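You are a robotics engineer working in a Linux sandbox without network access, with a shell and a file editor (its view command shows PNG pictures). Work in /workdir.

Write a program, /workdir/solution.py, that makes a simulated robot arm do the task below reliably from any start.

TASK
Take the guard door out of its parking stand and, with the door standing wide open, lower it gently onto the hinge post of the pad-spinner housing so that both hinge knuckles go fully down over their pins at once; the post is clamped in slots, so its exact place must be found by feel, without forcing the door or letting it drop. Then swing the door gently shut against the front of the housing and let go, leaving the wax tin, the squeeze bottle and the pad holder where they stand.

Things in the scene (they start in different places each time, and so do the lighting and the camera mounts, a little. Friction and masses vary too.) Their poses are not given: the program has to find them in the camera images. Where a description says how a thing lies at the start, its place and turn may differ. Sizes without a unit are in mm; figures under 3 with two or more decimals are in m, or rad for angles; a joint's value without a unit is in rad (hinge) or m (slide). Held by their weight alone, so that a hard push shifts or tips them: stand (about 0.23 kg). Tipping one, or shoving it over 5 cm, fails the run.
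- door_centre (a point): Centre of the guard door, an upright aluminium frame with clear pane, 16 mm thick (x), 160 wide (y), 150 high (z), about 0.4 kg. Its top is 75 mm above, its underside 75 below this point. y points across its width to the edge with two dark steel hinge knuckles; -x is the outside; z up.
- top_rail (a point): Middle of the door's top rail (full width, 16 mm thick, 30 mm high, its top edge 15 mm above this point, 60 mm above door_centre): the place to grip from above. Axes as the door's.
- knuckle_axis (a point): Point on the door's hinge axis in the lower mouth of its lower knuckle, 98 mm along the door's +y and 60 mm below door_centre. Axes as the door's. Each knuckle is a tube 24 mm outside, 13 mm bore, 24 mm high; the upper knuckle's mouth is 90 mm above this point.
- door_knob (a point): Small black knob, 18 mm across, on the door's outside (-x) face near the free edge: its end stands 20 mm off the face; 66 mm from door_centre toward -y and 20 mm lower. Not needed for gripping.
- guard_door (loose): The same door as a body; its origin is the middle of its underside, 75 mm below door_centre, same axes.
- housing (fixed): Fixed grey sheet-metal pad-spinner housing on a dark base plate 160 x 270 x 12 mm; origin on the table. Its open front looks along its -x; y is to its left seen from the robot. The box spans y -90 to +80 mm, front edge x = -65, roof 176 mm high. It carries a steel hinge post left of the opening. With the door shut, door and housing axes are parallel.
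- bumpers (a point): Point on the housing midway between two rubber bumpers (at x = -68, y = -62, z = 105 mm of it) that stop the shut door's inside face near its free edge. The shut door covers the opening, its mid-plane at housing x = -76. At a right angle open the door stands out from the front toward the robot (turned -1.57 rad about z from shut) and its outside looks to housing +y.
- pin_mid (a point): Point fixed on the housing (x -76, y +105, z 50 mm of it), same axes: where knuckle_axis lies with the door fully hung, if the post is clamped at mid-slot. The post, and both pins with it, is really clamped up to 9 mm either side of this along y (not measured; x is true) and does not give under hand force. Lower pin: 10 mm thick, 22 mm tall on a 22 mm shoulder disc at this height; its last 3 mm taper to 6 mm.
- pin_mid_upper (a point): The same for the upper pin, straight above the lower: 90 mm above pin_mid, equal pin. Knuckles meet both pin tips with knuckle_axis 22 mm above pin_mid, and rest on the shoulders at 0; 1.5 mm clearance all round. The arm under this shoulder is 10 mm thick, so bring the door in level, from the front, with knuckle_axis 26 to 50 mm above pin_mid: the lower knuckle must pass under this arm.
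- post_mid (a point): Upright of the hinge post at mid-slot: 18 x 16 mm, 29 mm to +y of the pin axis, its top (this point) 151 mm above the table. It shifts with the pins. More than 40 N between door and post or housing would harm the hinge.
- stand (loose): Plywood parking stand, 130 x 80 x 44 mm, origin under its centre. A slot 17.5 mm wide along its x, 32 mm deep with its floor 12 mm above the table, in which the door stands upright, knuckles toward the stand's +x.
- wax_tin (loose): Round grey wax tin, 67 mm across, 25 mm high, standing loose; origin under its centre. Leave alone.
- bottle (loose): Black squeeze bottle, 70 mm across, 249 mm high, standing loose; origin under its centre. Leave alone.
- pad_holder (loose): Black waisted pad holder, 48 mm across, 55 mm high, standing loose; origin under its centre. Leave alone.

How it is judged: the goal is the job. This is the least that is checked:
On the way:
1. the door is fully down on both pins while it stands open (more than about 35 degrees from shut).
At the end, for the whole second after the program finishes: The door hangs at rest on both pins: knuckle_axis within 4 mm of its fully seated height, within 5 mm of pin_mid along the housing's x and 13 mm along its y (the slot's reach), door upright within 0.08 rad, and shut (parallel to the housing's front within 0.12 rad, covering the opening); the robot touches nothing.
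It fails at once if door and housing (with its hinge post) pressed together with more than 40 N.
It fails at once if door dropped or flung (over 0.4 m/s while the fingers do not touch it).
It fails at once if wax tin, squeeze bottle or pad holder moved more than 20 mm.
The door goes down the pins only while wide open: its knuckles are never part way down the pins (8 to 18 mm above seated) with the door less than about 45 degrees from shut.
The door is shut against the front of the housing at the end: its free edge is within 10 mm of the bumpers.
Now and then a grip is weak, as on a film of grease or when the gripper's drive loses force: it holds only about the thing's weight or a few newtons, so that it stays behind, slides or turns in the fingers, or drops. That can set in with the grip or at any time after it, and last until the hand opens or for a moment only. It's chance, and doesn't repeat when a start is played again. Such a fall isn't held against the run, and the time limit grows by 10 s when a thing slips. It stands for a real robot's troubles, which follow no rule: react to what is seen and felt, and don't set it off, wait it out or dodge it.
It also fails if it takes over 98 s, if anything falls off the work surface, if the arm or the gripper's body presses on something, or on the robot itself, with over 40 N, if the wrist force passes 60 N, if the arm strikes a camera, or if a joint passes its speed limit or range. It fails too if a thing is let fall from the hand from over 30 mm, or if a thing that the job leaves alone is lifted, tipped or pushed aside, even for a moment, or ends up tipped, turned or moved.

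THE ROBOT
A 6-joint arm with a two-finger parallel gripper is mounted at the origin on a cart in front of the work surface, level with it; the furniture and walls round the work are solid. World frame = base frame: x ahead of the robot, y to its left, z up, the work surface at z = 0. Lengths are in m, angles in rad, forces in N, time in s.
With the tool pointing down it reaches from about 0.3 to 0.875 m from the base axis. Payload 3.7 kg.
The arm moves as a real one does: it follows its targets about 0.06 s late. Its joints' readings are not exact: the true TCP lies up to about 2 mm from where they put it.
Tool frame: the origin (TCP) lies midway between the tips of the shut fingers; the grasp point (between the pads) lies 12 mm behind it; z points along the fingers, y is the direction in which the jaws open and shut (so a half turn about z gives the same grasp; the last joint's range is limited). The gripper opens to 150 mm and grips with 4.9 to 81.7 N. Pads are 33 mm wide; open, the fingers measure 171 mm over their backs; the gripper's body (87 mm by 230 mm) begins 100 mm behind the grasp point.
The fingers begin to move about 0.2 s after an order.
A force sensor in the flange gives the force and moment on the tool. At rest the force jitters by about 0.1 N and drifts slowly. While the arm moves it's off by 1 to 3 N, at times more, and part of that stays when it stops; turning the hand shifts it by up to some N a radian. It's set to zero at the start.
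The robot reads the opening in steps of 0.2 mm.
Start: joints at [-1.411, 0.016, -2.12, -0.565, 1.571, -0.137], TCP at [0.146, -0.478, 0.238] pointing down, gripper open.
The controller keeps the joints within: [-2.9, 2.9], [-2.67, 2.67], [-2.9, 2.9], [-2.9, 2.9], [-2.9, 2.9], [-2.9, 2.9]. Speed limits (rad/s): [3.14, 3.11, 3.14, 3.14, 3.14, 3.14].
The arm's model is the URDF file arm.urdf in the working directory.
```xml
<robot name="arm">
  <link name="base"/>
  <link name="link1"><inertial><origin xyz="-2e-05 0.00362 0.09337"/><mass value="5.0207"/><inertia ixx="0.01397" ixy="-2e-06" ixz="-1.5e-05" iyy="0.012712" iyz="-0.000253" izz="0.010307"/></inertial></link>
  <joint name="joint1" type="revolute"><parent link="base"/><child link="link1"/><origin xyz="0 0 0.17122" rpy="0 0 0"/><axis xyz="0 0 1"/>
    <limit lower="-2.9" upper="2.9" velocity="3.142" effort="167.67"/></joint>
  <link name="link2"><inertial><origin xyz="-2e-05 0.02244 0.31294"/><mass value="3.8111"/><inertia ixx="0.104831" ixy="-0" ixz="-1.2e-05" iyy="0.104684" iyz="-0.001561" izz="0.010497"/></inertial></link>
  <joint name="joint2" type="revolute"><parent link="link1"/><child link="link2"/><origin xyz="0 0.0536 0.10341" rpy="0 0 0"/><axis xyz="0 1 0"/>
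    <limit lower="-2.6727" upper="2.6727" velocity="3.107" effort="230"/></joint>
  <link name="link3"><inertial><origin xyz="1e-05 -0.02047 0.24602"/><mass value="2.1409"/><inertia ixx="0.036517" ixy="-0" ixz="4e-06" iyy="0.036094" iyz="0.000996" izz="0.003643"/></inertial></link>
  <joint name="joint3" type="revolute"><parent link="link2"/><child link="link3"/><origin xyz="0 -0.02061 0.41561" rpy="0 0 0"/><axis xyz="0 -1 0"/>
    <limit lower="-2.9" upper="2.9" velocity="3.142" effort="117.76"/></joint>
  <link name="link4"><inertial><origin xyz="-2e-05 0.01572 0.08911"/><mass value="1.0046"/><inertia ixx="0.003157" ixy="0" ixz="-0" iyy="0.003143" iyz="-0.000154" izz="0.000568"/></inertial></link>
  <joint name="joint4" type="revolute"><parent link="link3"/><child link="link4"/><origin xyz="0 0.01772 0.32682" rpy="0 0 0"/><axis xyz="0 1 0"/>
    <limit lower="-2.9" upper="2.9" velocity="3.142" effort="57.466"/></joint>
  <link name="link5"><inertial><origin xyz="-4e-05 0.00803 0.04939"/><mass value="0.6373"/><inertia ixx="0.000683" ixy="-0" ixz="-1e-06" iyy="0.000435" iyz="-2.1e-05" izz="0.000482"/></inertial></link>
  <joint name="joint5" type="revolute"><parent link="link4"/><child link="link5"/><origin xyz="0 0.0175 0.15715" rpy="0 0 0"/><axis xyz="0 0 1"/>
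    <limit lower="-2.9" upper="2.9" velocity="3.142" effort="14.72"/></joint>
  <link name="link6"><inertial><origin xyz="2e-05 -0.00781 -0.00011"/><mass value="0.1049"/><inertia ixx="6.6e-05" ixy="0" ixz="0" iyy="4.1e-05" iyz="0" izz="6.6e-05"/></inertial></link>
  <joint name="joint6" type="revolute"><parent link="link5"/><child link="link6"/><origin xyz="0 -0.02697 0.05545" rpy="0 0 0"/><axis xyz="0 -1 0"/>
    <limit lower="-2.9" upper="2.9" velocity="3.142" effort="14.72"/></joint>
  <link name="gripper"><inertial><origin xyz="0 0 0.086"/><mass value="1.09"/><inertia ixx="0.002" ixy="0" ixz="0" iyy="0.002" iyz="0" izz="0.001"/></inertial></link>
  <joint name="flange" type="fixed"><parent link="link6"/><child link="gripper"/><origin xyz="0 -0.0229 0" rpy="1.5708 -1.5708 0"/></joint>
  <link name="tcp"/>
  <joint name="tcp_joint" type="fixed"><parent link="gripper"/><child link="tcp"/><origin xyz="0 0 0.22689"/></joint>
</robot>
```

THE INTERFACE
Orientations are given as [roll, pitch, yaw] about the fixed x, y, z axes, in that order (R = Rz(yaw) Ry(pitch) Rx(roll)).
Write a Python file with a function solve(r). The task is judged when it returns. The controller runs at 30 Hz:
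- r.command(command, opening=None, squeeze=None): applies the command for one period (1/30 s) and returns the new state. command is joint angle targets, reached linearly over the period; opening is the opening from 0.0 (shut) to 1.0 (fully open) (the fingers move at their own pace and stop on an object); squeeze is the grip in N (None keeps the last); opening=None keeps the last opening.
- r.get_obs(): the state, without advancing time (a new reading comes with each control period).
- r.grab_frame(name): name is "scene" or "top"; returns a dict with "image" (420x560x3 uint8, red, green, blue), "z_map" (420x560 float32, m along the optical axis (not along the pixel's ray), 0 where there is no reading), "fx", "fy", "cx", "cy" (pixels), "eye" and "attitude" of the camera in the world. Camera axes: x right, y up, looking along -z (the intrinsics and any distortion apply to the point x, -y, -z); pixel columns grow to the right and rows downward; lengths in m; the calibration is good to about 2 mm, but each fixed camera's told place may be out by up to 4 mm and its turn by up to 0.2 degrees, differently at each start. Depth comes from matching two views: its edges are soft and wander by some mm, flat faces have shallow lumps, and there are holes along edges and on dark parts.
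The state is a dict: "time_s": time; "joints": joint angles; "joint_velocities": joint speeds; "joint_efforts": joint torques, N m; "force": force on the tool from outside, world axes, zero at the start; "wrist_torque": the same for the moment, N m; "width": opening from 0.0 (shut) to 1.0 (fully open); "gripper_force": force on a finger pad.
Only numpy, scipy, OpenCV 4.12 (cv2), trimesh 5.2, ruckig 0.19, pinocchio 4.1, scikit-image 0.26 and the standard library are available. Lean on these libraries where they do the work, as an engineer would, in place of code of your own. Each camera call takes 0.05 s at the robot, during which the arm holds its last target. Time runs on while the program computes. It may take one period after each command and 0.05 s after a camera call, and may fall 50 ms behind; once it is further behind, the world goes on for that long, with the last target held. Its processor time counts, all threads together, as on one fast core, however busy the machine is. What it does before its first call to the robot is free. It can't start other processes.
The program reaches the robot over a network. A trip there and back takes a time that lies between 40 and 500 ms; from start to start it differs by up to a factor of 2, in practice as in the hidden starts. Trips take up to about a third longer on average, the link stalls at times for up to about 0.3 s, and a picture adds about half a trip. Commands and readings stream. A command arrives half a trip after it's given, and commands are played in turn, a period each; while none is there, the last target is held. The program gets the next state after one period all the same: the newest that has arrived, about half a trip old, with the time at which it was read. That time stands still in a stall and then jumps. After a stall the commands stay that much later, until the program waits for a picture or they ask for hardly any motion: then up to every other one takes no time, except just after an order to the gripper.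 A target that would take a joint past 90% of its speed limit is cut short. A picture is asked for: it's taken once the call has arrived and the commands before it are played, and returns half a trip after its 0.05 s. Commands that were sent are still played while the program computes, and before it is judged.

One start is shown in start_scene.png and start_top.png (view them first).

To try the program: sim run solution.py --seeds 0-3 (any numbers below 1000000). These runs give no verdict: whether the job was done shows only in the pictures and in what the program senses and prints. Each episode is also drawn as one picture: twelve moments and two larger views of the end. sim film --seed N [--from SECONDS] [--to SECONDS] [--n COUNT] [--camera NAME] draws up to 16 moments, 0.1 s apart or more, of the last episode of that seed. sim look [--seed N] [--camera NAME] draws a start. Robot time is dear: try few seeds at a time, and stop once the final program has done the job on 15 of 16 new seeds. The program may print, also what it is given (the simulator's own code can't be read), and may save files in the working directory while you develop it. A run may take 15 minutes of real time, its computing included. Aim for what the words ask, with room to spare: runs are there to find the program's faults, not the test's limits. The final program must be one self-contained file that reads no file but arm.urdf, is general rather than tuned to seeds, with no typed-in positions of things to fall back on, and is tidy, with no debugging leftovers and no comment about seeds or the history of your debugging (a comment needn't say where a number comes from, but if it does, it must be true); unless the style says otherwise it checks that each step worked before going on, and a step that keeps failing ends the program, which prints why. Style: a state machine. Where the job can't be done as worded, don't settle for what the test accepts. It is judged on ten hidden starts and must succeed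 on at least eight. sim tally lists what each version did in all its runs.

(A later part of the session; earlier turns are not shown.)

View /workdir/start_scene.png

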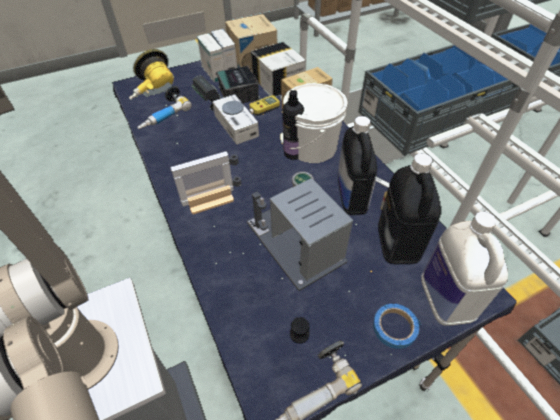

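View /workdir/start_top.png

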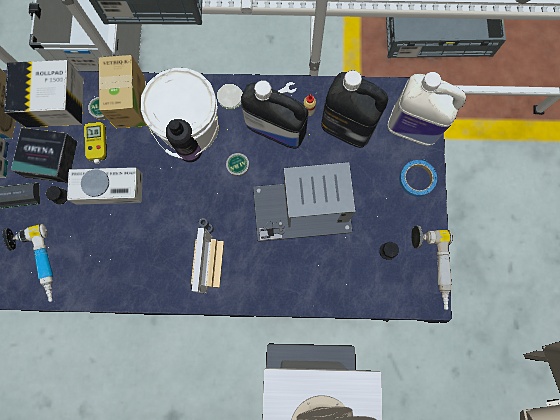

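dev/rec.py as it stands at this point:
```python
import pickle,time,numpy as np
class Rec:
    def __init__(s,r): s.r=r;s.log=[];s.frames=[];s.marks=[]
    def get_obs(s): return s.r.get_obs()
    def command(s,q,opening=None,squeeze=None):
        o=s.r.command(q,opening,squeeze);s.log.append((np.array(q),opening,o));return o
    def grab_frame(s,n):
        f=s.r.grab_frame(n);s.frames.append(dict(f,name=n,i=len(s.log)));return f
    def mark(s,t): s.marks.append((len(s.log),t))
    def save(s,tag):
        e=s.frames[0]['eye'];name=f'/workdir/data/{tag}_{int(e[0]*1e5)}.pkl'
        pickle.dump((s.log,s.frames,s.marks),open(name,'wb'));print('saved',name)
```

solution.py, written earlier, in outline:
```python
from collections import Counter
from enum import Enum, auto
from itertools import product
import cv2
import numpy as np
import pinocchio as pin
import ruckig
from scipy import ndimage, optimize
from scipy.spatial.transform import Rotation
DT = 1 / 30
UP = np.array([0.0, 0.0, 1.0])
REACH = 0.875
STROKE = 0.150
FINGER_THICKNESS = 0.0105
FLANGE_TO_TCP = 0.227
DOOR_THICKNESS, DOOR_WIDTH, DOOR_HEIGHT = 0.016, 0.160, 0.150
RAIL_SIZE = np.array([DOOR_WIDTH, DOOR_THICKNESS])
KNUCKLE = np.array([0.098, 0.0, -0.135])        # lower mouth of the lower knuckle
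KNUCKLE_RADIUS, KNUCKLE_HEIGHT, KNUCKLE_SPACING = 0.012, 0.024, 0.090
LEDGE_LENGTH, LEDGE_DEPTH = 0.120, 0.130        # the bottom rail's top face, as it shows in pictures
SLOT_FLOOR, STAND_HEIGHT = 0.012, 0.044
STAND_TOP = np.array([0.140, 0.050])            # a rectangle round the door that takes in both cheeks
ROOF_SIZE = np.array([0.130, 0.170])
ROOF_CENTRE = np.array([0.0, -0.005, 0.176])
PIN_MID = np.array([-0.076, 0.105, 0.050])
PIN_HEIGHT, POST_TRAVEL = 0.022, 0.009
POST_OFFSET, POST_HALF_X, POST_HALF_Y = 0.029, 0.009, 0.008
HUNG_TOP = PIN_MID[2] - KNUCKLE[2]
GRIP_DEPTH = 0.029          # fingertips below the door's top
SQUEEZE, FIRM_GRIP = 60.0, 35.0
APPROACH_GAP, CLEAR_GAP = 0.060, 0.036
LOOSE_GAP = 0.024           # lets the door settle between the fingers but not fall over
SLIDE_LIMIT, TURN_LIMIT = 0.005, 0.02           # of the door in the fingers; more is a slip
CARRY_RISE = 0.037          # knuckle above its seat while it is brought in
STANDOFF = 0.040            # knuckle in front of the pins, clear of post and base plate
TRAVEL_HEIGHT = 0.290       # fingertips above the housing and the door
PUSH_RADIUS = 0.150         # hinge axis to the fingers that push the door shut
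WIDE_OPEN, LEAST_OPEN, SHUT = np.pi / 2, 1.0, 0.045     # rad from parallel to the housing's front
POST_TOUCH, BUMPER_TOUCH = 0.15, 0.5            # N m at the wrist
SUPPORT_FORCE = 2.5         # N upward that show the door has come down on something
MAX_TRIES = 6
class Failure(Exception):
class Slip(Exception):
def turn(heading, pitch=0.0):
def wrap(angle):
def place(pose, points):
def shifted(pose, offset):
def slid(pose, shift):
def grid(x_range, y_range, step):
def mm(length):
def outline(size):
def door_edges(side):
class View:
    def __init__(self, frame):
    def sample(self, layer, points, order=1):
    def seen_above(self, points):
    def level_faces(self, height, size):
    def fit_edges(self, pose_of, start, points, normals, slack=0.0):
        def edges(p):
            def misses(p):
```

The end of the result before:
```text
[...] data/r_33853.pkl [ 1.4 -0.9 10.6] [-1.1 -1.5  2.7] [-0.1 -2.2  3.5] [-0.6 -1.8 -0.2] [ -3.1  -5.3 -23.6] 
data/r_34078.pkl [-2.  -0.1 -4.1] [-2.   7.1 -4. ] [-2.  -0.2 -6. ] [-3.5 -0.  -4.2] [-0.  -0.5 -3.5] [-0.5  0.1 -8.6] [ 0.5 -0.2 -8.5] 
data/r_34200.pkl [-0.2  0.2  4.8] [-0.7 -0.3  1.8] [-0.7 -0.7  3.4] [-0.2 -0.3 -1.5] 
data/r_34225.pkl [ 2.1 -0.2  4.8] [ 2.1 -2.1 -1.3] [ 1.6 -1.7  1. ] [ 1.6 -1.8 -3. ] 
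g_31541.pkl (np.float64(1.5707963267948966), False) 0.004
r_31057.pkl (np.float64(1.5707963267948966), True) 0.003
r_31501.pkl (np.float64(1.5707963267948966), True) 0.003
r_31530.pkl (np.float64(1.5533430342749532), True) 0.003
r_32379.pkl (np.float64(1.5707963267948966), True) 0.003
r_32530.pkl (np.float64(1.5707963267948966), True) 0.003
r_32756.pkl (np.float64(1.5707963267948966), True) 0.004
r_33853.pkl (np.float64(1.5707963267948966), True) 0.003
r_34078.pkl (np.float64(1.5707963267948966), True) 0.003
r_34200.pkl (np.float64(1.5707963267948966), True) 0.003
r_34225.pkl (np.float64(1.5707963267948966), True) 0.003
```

```bash
cd /workdir; cat > dev/narrow.py <<'E'
import sys;sys.path[:0]=['/workdir','/workdir/dev']
import solution
from rec import Rec
def solve(r):
    r=Rec(r);solution.plan_swing=lambda *a:(1.1,True)
    f=solution.Job.shift_in_hand
    def g(s):
        x=f(s);print('   in hand',solution.mm(x));return x
    solution.Job.shift_in_hand=g
    try: solution.solve(r)
    finally: r.save('n')
E
sim run solution.py --seeds 107 & sim run dev/narrow.py --seeds 105; wait
```

```text
seed 107: ran (35.03 s, 0.19 s of it while the program computed)
  peaks (forces smoothed over 0.04 s; joint_speed as a share of its limit): {'wrist_N': 6.66, 'joint_speed': 0.35}
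  printed:
      0.0 s  SURVEY
      0.5 s  there is room to hang the door 90 degrees open
      3.6 s  GRIP
      6.7 s  LIFT
      8.3 s  CARRY
     12.1 s  FIND_POST
     16.2 s  post felt +4.2 mm from the estimate
     22.6 s  post felt +2.6 mm from the estimate
     23.6 s  LOWER
     31.9 s  shoulders felt +0.3 mm from the estimate
     31.9 s  RELEASE
    Stopped: the door hangs on both pins but is left open: something that must not be moved stands in its sweep
seed 107 drawn, picture: /workdir/pics/film_35_107.png
1 run
seed 105: ran (50.84 s, 0.21 s of it while the program computed)
  peaks (forces smoothed over 0.04 s; joint_speed as a share of its limit): {'wrist_N': 13.27, 'joint_speed': 0.36}
  printed:
      0.0 s  SURVEY
      0.5 s  there is room to hang the door 63 degrees open
      4.0 s  GRIP
      7.1 s  LIFT
       in hand [ 0.1 -0.1  0.4]
      8.7 s  CARRY
       in hand [4.1 0.3 1.7]
     11.7 s  FIND_POST
     14.8 s  post felt -0.3 mm from the estimate
     20.4 s  post felt -1.4 mm from the estimate
       in hand [5.6 0.2 8.1]
     21.5 s  LOWER
       in hand [ 4.6  0.4 -0.3]
     31.7 s  shoulders felt +0.1 mm from the estimate
     31.7 s  RELEASE
     33.3 s  SWING
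     44.0 s  bumpers felt -2.2 mm from the estimate
     44.9 s  SURVEY
     49.4 s  the door hangs 1.8 degrees open
    The door hangs on both pins and is shut.
    saved /workdir/data/n_32756.pkl
seed 105 drawn, picture: /workdir/pics/film_36_105.png
1 run
```

```bash
cd /workdir; sed -n '360,$p' solution.py; awk 'length>120' solution.py
```

```text

# ------------------------------------------------------------------------------ moving

class Arm:
    """Cartesian moves with the tool pointing down, over a link with an unknown delay."""

    TOOL_DOWN = np.diag([1.0, -1.0, -1.0])

    def __init__(self, robot):
        self.model = pin.buildModelFromUrdf("arm.urdf")
        self.data = self.model.createData()
        self.tcp = self.model.getFrameId("tcp")
        self.robot = robot
        self.state = robot.get_obs()
        self.joints = np.array(self.state["joints"])
        hand = self.forward(self.joints)
        self.target = np.r_[hand.translation, np.arctan2(*hand.rotation[1::-1, 0]), 0.0]
        self.order = STROKE         # the gap ordered between the fingers
        self.least_grip = None      # while the door is held, the grip below which it counts as slipping

    def forward(self, joints):
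        pin.framesForwardKinematics(self.model, self.data, joints)
        return self.data.oMf[self.tcp]

    def inverse(self, pose):
        rotation, joints = turn(pose[3], pose[4]) @ self.TOOL_DOWN, self.joints
        for _ in range(20):
            hand = self.forward(joints)
            error = np.r_[pose[:3] - hand.translation, pin.log3(rotation @ hand.rotation.T)]
            if abs(error).max() < 1e-6 and np.all(abs(joints) < self.model.upperPositionLimit - 0.05):
                return joints
            joints = joints + np.linalg.solve(pin.computeFrameJacobian(
                self.model, self.data, joints, self.tcp, pin.LOCAL_WORLD_ALIGNED), error)
        raise Failure(f"the arm cannot reach {np.round(pose, 3)}")

    @property
    def position(self):
        return self.forward(np.asarray(self.state["joints"])).translation.copy()

    @property
    def gap(self):
        return self.state["width"] * STROKE

    @property
    def wrench(self):
        return np.r_[self.state["force"], self.state["wrist_torque"]]

    def step(self, pose=None):
        """Send one command, and watch the grip while the door is held."""
        if pose is not None:
            self.joints, self.target = self.inverse(pose), np.array(pose)
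        self.state = self.robot.command(self.joints, self.order / STROKE, SQUEEZE)
        if self.least_grip is not None and not self.grips_rail(self.least_grip):
            self.least_grip = None
            raise Slip(f"gap {mm(self.gap)} mm, grip {self.state['gripper_force']:.0f} N")

    def grips_rail(self, least_grip=0.0):
        return abs(self.gap - DOOR_THICKNESS) < 0.003 and self.state["gripper_force"] >= least_grip

    def wait_until(self, condition, seconds):
        for _ in range(round(seconds / DT)):
            if condition():
                return True
            self.step()
        return False

    def settle(self):
        """Wait for the readings to catch up with the target; returns the wrench at rest."""
        self.wait_until(lambda: np.linalg.norm(self.position - self.target[:3]) < 0.0006, 1.5)
        readings = []
        for _ in range(6):
            self.step()
            readings.append(self.wrench)
        return np.mean(readings, axis=0)

    def set_gap(self, gap):
        self.least_grip, self.order = None, gap
        if not self.wait_until(lambda: abs(self.gap - gap) < 0.003, 3.0):
            raise Failure("the fingers do not move as ordered")

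    def follow(self, path, length, speed, acceleration):
        """Run along path(0..1), which is `length` long, with a jerk-limited profile."""
        if length < 1e-5:
            return
        job, profile = ruckig.InputParameter(1), ruckig.Trajectory(1)
        job.current_position, job.target_position = [0.0], [length]
        job.max_velocity, job.max_acceleration, job.max_jerk = [speed], [acceleration], [8 * acceleration]
        ruckig.Ruckig(1).calculate(job, profile)
        for time in np.linspace(0, profile.duration, int(profile.duration / DT) + 2)[1:]:
            self.step(path(profile.at_time(time)[0][0] / length))

    def move(self, goal, speed):
        start, change = self.target, goal - self.target
        length = max(np.linalg.norm(change[:3]), 0.3 * abs(change[3:]).max())
        self.follow(lambda s: start + s * change, length, speed, max(2.5 * speed, 0.2))

    def travel(self, goal):
        """Rise, then swing round the base to above `goal`."""
        self.move(np.r_[self.target[:2], TRAVEL_HEIGHT, self.target[3], 0.0], 0.3)
        start, end = (np.array([np.hypot(*p[:2]), np.arctan2(p[1], p[0]), p[3]]) for p in (self.target, goal))

        def path(s):
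            radius, bearing, heading = start + s * (end - start)
            return np.array([radius * np.cos(bearing), radius * np.sin(bearing), TRAVEL_HEIGHT, heading, 0.0])

        self.follow(path, abs((end - start) * [1.0, 0.5, 0.4]).max(), 0.55, 1.0)

    def creep(self, direction, distance, touched, lead=0.0009, speed=0.008, drift=None):
        """Move until touched(); returns where the TCP was at the touch, or None.

        The target never leads the last reading by more than `lead`, which bounds the force
        whatever the link's delay. On a touch the target is taken back at once, since the
        arm presses ever harder toward a target it cannot reach. drift() adds a velocity.
        """
        end = self.target[:3] @ direction + distance
        before = self.position
        for _ in range(round((3.0 + distance / 0.0007) / DT)):
            now = self.position
            if touched():
                contact = (before + now) / 2
                back = (before - self.target[:3]) @ direction
                self.step(shifted(self.target, min(back, 0.0) * direction))
                return contact
            if now @ direction > end - 0.0003:
                break
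            before = now
            room = min(now @ direction + lead, end) - self.target[:3] @ direction
            offset = np.clip(room, 0.0, speed * DT) * direction
            self.step(shifted(self.target, offset + (drift() * DT if drift else 0.0)))
        return None

    def feel(self, direction, distance, torque):
        """Creep sideways to a touch, which the torque shows more cleanly than the force."""
        rest = self.settle()
        axis = np.cross(UP, direction)
        return self.creep(direction, distance, lambda: (self.wrench - rest)[3:] @ axis > torque)


# ------------------------------------------------------------------------------ the job

class State(Enum):
    SURVEY = auto()
    GRIP = auto()
    LIFT = auto()
    CARRY = auto()
    FIND_POST = auto()
    LOWER = auto()
    RELEASE = auto()
    SWING = auto()
    ASSESS_SLIP = auto()
    STAND_DOWN = auto()
    RESEAT = auto()
    DONE = auto()


class Job:
    """Each state is a method of the same name that returns the next state."""

    def __init__(self, robot):
        self.robot = robot
        self.arm = Arm(robot)
        self.home = self.arm.target
        self.overview = None        # the last top view without the arm in it
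        self.seen_hinge = None      # pose of the lower pin's seat, with the housing's heading
        self.hinge = None           # the same as felt with the held door
        self.parked = None          # pose of the door in its stand
        self.door = None            # pose of the door where it is to be gripped
        self.opening = None         # of the door at or on the pins, rad from shut
        self.hanging_angle = None   # the opening at which there is room to hang the door
        self.can_shut = None        # nothing stands in the way of the swing
        self.seated = False         # the knuckles have been felt down on their shoulders
        self.hold = None            # the door in the hand's frame: [along, up, pitch]
        self.bias = np.zeros(3)     # what the scene camera adds to a reading of the hold
        self.trouble = None         # the last thing that went wrong

    def run(self):
        state, tries = State.SURVEY, Counter()
        while state is not State.DONE:
            tries[state] += 1
            if tries[state] > MAX_TRIES:
                raise Failure(f"{state.name} was tried {MAX_TRIES} times; last trouble: {self.trouble}")
            self.say(state.name)
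            try:
                state = getattr(self, state.name.lower())()
            except Slip as slip:
                state = self.retry(State.ASSESS_SLIP, f"slip: {slip}")

    def say(self, text):
        print(f"{self.arm.state['time_s']:5.1f} s  {text}")

    def retry(self, state, trouble):
        self.trouble = trouble
        self.say(trouble)
        return state

    def look(self, camera):
        view = View(self.robot.grab_frame(camera))
        self.arm.state = self.robot.get_obs()
        return view

    # The door in the hand

    def held_door(self):
        return slid(self.arm.target, self.hold)

    def knuckle_offset(self):
        """Where the held door's lower knuckle is from its seat, in the housing's axes."""
        return (place(self.held_door(), KNUCKLE) - self.hinge[:3]) @ turn(self.hinge[3])

    def hand_for(self, door):
        pitch = door[4] - self.hold[2]
        return np.r_[door[:3] - turn(door[3], pitch) @ [self.hold[0], 0.0, self.hold[1]], door[3], pitch]

    def hand_at_post(self, x, y, z):
        """The hand's pose that has the door wide open, its knuckle this far from the seat."""
        return self.hand_for(shifted(hung_pose(self.hinge, self.opening), turn(self.hinge[3]) @ [x, y, z]))

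    def shift_in_hand(self):
        """By the scene camera, how the door lies off its place in the hand."""
        shift = self.look("scene").door_shift(self.held_door())
        if shift is None:
            raise Slip("the door is not seen in the hand")
        return shift - self.bias

    def update_hold(self):
        along, up, pitch = self.shift_in_hand()
        along, _, up = turn(0.0, self.hold[2]) @ [along, 0.0, up]
        self.hold = self.hold + [along, up, pitch]

    def check_hold(self):
        _, up, pitch = self.shift_in_hand()
        if abs(up) > SLIDE_LIMIT or abs(pitch) > TURN_LIMIT:
            raise Slip(f"the door has moved {mm(up):+} mm and {pitch:+.3f} rad in the fingers")

    def close_on_rail(self):
        """Bring the open fingers to the top rail of self.door and grip; False if that fails."""
        arm = self.arm
        self.hold = np.array([0.0, GRIP_DEPTH, 0.0])
        arm.move(self.hand_for(self.door), 0.2 if arm.order > LOOSE_GAP else 0.05)
        arm.set_gap(min(arm.order, CLEAR_GAP))
        arm.settle()
        arm.order = 0.0
        if arm.wait_until(lambda: arm.grips_rail(FIRM_GRIP), 1.5):
            arm.least_grip = FIRM_GRIP
            return True
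        return False

    def after_bad_grip(self, state):
        """Open again; a weak grip on the rail is tried anew in place, a miss needs a new look."""
        arm = self.arm
        on_rail = arm.grips_rail()
        trouble = f"bad grip: gap {mm(arm.gap)} mm, {arm.state['gripper_force']:.0f} N"
        arm.set_gap(LOOSE_GAP if on_rail else CLEAR_GAP)
        return self.retry(state if on_rail else State.SURVEY, trouble)

    def back_out(self):
        """Withdraw the door level toward the robot, until it is no nearer the post than the standoff."""
        forward = turn(self.hinge[3])[:, 0]
        too_deep = (self.arm.target[:3] - self.hand_at_post(-STANDOFF, 0.0, 0.0)[:3]) @ forward
        self.arm.move(shifted(self.arm.target, -max(too_deep, 0.0) * forward), 0.12)

    # The states of an untroubled run

    def survey(self):
        """Look with the arm out of the way, and go on from wherever the door is."""
        if np.linalg.norm(self.arm.target[:2] - self.home[:2]) > 0.01:
            self.arm.travel(self.home)
        top, scene = self.look("top"), self.look("scene")
        self.overview = top
        if self.hinge is None:
            self.hinge = self.seen_hinge = find_hinge(top, scene)
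        if self.hinge is None:
            return self.retry(State.SURVEY, "the housing is not found")

        self.opening = find_hung_door(top, self.seen_hinge)
        if self.opening is not None:
            self.say(f"the door hangs {np.degrees(self.opening):.1f} degrees open")
            if self.seated:
                return State.DONE if self.opening < SHUT else self.retry(State.SWING, "the door is ajar")
            if self.opening < LEAST_OPEN - 0.1:
                raise Failure("the door has swung to before it was felt to be down on the pins")
            self.door = hung_pose(self.hinge, self.opening)
            self.approach()
            return State.RESEAT

        self.seated = False
        self.door = find_standing_door(top, scene, self.parked)
        if self.door is None:
            return self.retry(State.SURVEY, "the door neither stands upright nor hangs on the pins")
        if self.parked is None:
            self.parked = self.door
            self.hanging_angle, self.can_shut = plan_swing(top, self.hinge, self.parked)
            self.say(f"there is room to hang the door {np.degrees(self.hanging_angle):.0f} degrees open")
        self.opening = self.hanging_angle
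        self.approach()
        return State.GRIP

    def approach(self):
        self.arm.order = APPROACH_GAP
        self.arm.travel(self.door)

    def grip(self):
        """Grip the standing door, and note how the scene camera sees it in a fresh grip."""
        if not self.close_on_rail():
            return self.after_bad_grip(State.GRIP)
        bias = self.look("scene").level_door_shift(self.held_door())
        if bias is not None:
            self.bias = bias
        return State.LIFT

    def lift(self):
        arm = self.arm
        arm.move(shifted(arm.target, (CARRY_RISE - self.knuckle_offset()[2]) * UP), 0.08)
        self.check_hold()
        return State.CARRY

    def carry(self):
        self.back_out()
        self.arm.move(self.hand_at_post(-STANDOFF, POST_OFFSET, CARRY_RISE), 0.15)
        self.arm.settle()
        self.check_hold()
        return State.FIND_POST

    def find_post(self):
        """Touch the upright's front face and then its side with the lower knuckle."""
        arm = self.arm
        forward, left, _ = turn(self.hinge[3]).T
        front = -POST_HALF_X - KNUCKLE_RADIUS
        side = POST_OFFSET - POST_HALF_Y - KNUCKLE_RADIUS

        arm.move(self.hand_at_post(front - 0.006, POST_OFFSET, CARRY_RISE), 0.04)
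        if not self.touch_post(forward, self.hand_at_post(front, POST_OFFSET, CARRY_RISE), 0.018):
            return self.retry(State.CARRY, "the post's front was not felt")
        arm.move(self.hand_at_post(front - 0.005, POST_OFFSET, CARRY_RISE), 0.05)
        arm.move(self.hand_at_post(front - 0.005, 0.0, CARRY_RISE), 0.06)
        arm.move(self.hand_at_post(-0.002, 0.0, CARRY_RISE), 0.05)
        if not self.touch_post(left, self.hand_at_post(0.0, side, CARRY_RISE), 0.022):
            return self.retry(State.CARRY, "the post's side was not felt")
        arm.move(self.hand_at_post(0.0, 0.0, PIN_HEIGHT + 0.006), 0.03)
        self.check_hold()
        return State.LOWER

    def touch_post(self, direction, expected, distance):
        """Feel along `direction`, and correct the hinge's place by where the touch came."""
        contact = self.arm.feel(direction, distance, POST_TOUCH)
        if contact is None:
            return False
        error = (contact - expected[:3]) @ direction
        self.say(f"post felt {mm(error):+} mm from the estimate")
        self.hinge = shifted(self.hinge, error * direction)
        return True

    def lower(self):
        """Go down the pins to the shoulders, giving way to any sideways force."""
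        arm = self.arm
        rest = arm.settle()
        lever = turn(self.held_door()[3]) @ (KNUCKLE + UP * (KNUCKLE_SPACING / 2 + GRIP_DEPTH - FLANGE_TO_TCP))
        trust = 20.0        # in the torque, against the noisier force
        blend = np.linalg.pinv(np.vstack([np.eye(3), trust * pin.skew(lever)])) * np.repeat([1.0, trust], 3)

        def force():
            return blend @ (arm.wrench - rest)

        def give_way():
            push = force() * [1.0, 1.0, 0.0]
            size = np.linalg.norm(push)
            return push / max(size, 1e-9) * np.clip(0.0003 * (size - 0.4), 0.0, 0.001)

        seat = arm.target[2] - self.knuckle_offset()[2]
        contact = None
        # Slowly past the tips, faster down the pins, slowest onto the shoulders.
        for level, lead in ((PIN_HEIGHT - 0.005, 0.0009), (0.005, 0.0014), (-0.005, 0.0006)):
            if contact is None and arm.target[2] > seat + level:
                contact = arm.creep(-UP, arm.target[2] - seat - level, lambda: force()[2] > SUPPORT_FORCE,
                                    lead=lead, drift=give_way)
        self.check_hold()
        if contact is not None and contact[2] - seat < 0.006:
            self.say(f"shoulders felt {mm(contact[2] - seat):+} mm from the estimate")
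            return State.RELEASE
        arm.move(shifted(arm.target, (CARRY_RISE - self.knuckle_offset()[2]) * UP), 0.02)
        return self.retry(State.CARRY, "the knuckles did not come down on their shoulders")

    def release(self):
        arm = self.arm
        self.seated = True
        arm.set_gap(CLEAR_GAP)
        arm.move(np.r_[arm.target[:2], HUNG_TOP + 0.020, arm.target[3], 0.0], 0.1)
        if not self.can_shut:
            raise Failure("the door hangs on both pins but is left open: something that must not be "
                          "moved stands in its sweep")
        return State.SWING

    def pusher(self, opening, height=-0.020):
        """The hand's pose with the back of a shut finger at the hung door's outside."""
        door = hung_pose(self.seen_hinge, opening)
        outside = DOOR_THICKNESS / 2 + FINGER_THICKNESS
        return np.r_[place(door, [KNUCKLE[0] - PUSH_RADIUS, outside, height]), door[3:]]

    def swing(self):
        """Push the door round with the shut fingers until the bumpers are felt.

        The door is not held for this, as a finger on its inside would meet the roof.
        """
        arm = self.arm
        start, nearly_shut = self.opening + 0.15, 0.10
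        above = self.pusher(start, height=0.020)
        arm.order = 0.0
        if np.linalg.norm(above[:2] - arm.target[:2]) > 0.15:
            arm.travel(above)
        arm.move(above, 0.15)
        arm.set_gap(0.0)
        arm.move(self.pusher(start), 0.08)
        arm.follow(lambda s: self.pusher(start + s * (nearly_shut - start)), start - nearly_shut, 0.45, 0.5)
        forward = turn(self.hinge[3])[:, 0]
        contact = arm.feel(forward, PUSH_RADIUS * nearly_shut + 0.010, BUMPER_TOUCH)
        self.say("the bumpers were not felt" if contact is None else
                 f"bumpers felt {mm((contact - self.pusher(0.0)[:3]) @ forward):+} mm from the estimate")
        arm.move(shifted(arm.target, -0.015 * forward), 0.02)
        return State.SURVEY

    # The states that deal with a slip

    def assess_slip(self):
        """Find out whether the door is gone, on the pins, or still to be put down."""
        arm = self.arm
        arm.least_grip = None
        if arm.wait_until(lambda: not arm.grips_rail(), 0.3):
            return self.retry(State.SURVEY, "the door has left the fingers")
        self.update_hold()
        if self.hold[1] < 0.0:
            raise Slip("the door is below the fingertips")
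        offset = self.knuckle_offset()
        if np.hypot(*offset[:2]) < 0.014 and offset[2] < PIN_HEIGHT - 0.005:
            self.door = shifted(hung_pose(self.hinge, self.opening), max(offset[2], 0.0) * UP)
            arm.set_gap(LOOSE_GAP)
            return State.RESEAT
        return State.STAND_DOWN

    def reseat(self):
        """Grip the door afresh where it hangs on the pins, ease it off the shoulders and level it."""
        if not self.close_on_rail():
            return self.after_bad_grip(State.RESEAT)
        self.update_hold()
        door = self.held_door()
        pivot = KNUCKLE + UP * (KNUCKLE_SPACING + KNUCKLE_HEIGHT) / 2
        level = np.r_[place(door, pivot) - turn(door[3]) @ pivot + 0.003 * UP, door[3], 0.0]
        self.arm.move(self.hand_for(level), 0.01)
        return State.LOWER

    def stand_down(self):
        """Put the door back if it is still in its slot, else stand it on bare table; loosen the grip."""
        arm = self.arm
        arm.least_grip = 0.0
        held = self.held_door()
        underside = held[2] - DOOR_HEIGHT - abs(np.sin(held[4])) * DOOR_WIDTH / 2
        put_back = np.linalg.norm(arm.target[:2] - self.door[:2]) < 0.003 and underside < STAND_HEIGHT
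        if put_back:
            standing = shifted(arm.target, (self.door[2] - DOOR_HEIGHT - underside) * UP)
        else:
            arm.move(self.hand_for(np.r_[held[:2], HUNG_TOP + CARRY_RISE, held[3], 0.0]), 0.04)
            if abs(self.knuckle_offset()[1]) < 2 * STANDOFF:
                self.back_out()
            self.door = self.free_spot()
            arm.move(np.r_[self.hand_for(self.door)[:2], arm.target[2:]], 0.1)
            self.update_hold()
            standing = self.hand_for(self.door)
        height = min(0.006, arm.target[2] - standing[2])
        arm.move(shifted(standing, height * UP), 0.08)
        rest = arm.settle()
        arm.creep(-UP, height + 0.004, lambda: (arm.wrench - rest)[2] > SUPPORT_FORCE)
        arm.set_gap(LOOSE_GAP)
        if put_back:
            return State.GRIP
        shift = self.look("scene").door_shift(self.door)
        if shift is None or abs(shift[2]) > 0.04:
            arm.set_gap(CLEAR_GAP)
            return self.retry(State.SURVEY, "the door does not stand where it was put")
        self.door = slid(self.door, [shift[0] - self.bias[0], 0.0, 0.0])
        return State.GRIP

    def free_spot(self):
        """The nearest pose, no nearer the housing, in which the held door can stand on bare table."""
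        here = self.held_door()
        footprint = grid((-0.090, 0.120), (-0.020, 0.020), 0.005) - DOOR_HEIGHT * UP
        offsets = grid((-0.06, 0.0), (-0.15, 0.15), 0.01) @ turn(self.hinge[3]).T
        for offset in sorted(offsets, key=np.linalg.norm):
            spot = np.r_[here[:2] + offset[:2], DOOR_HEIGHT, here[3], 0.0]
            if self.overview.is_bare_table(place(spot, footprint)):
                return spot
        raise Failure("there is no bare table to stand the slipping door on")


def solve(r):
    try:
        Job(r).run()
        print("The door hangs on both pins and is shut.")
    except Failure as failure:
        print(f"Stopped: {failure}")
```

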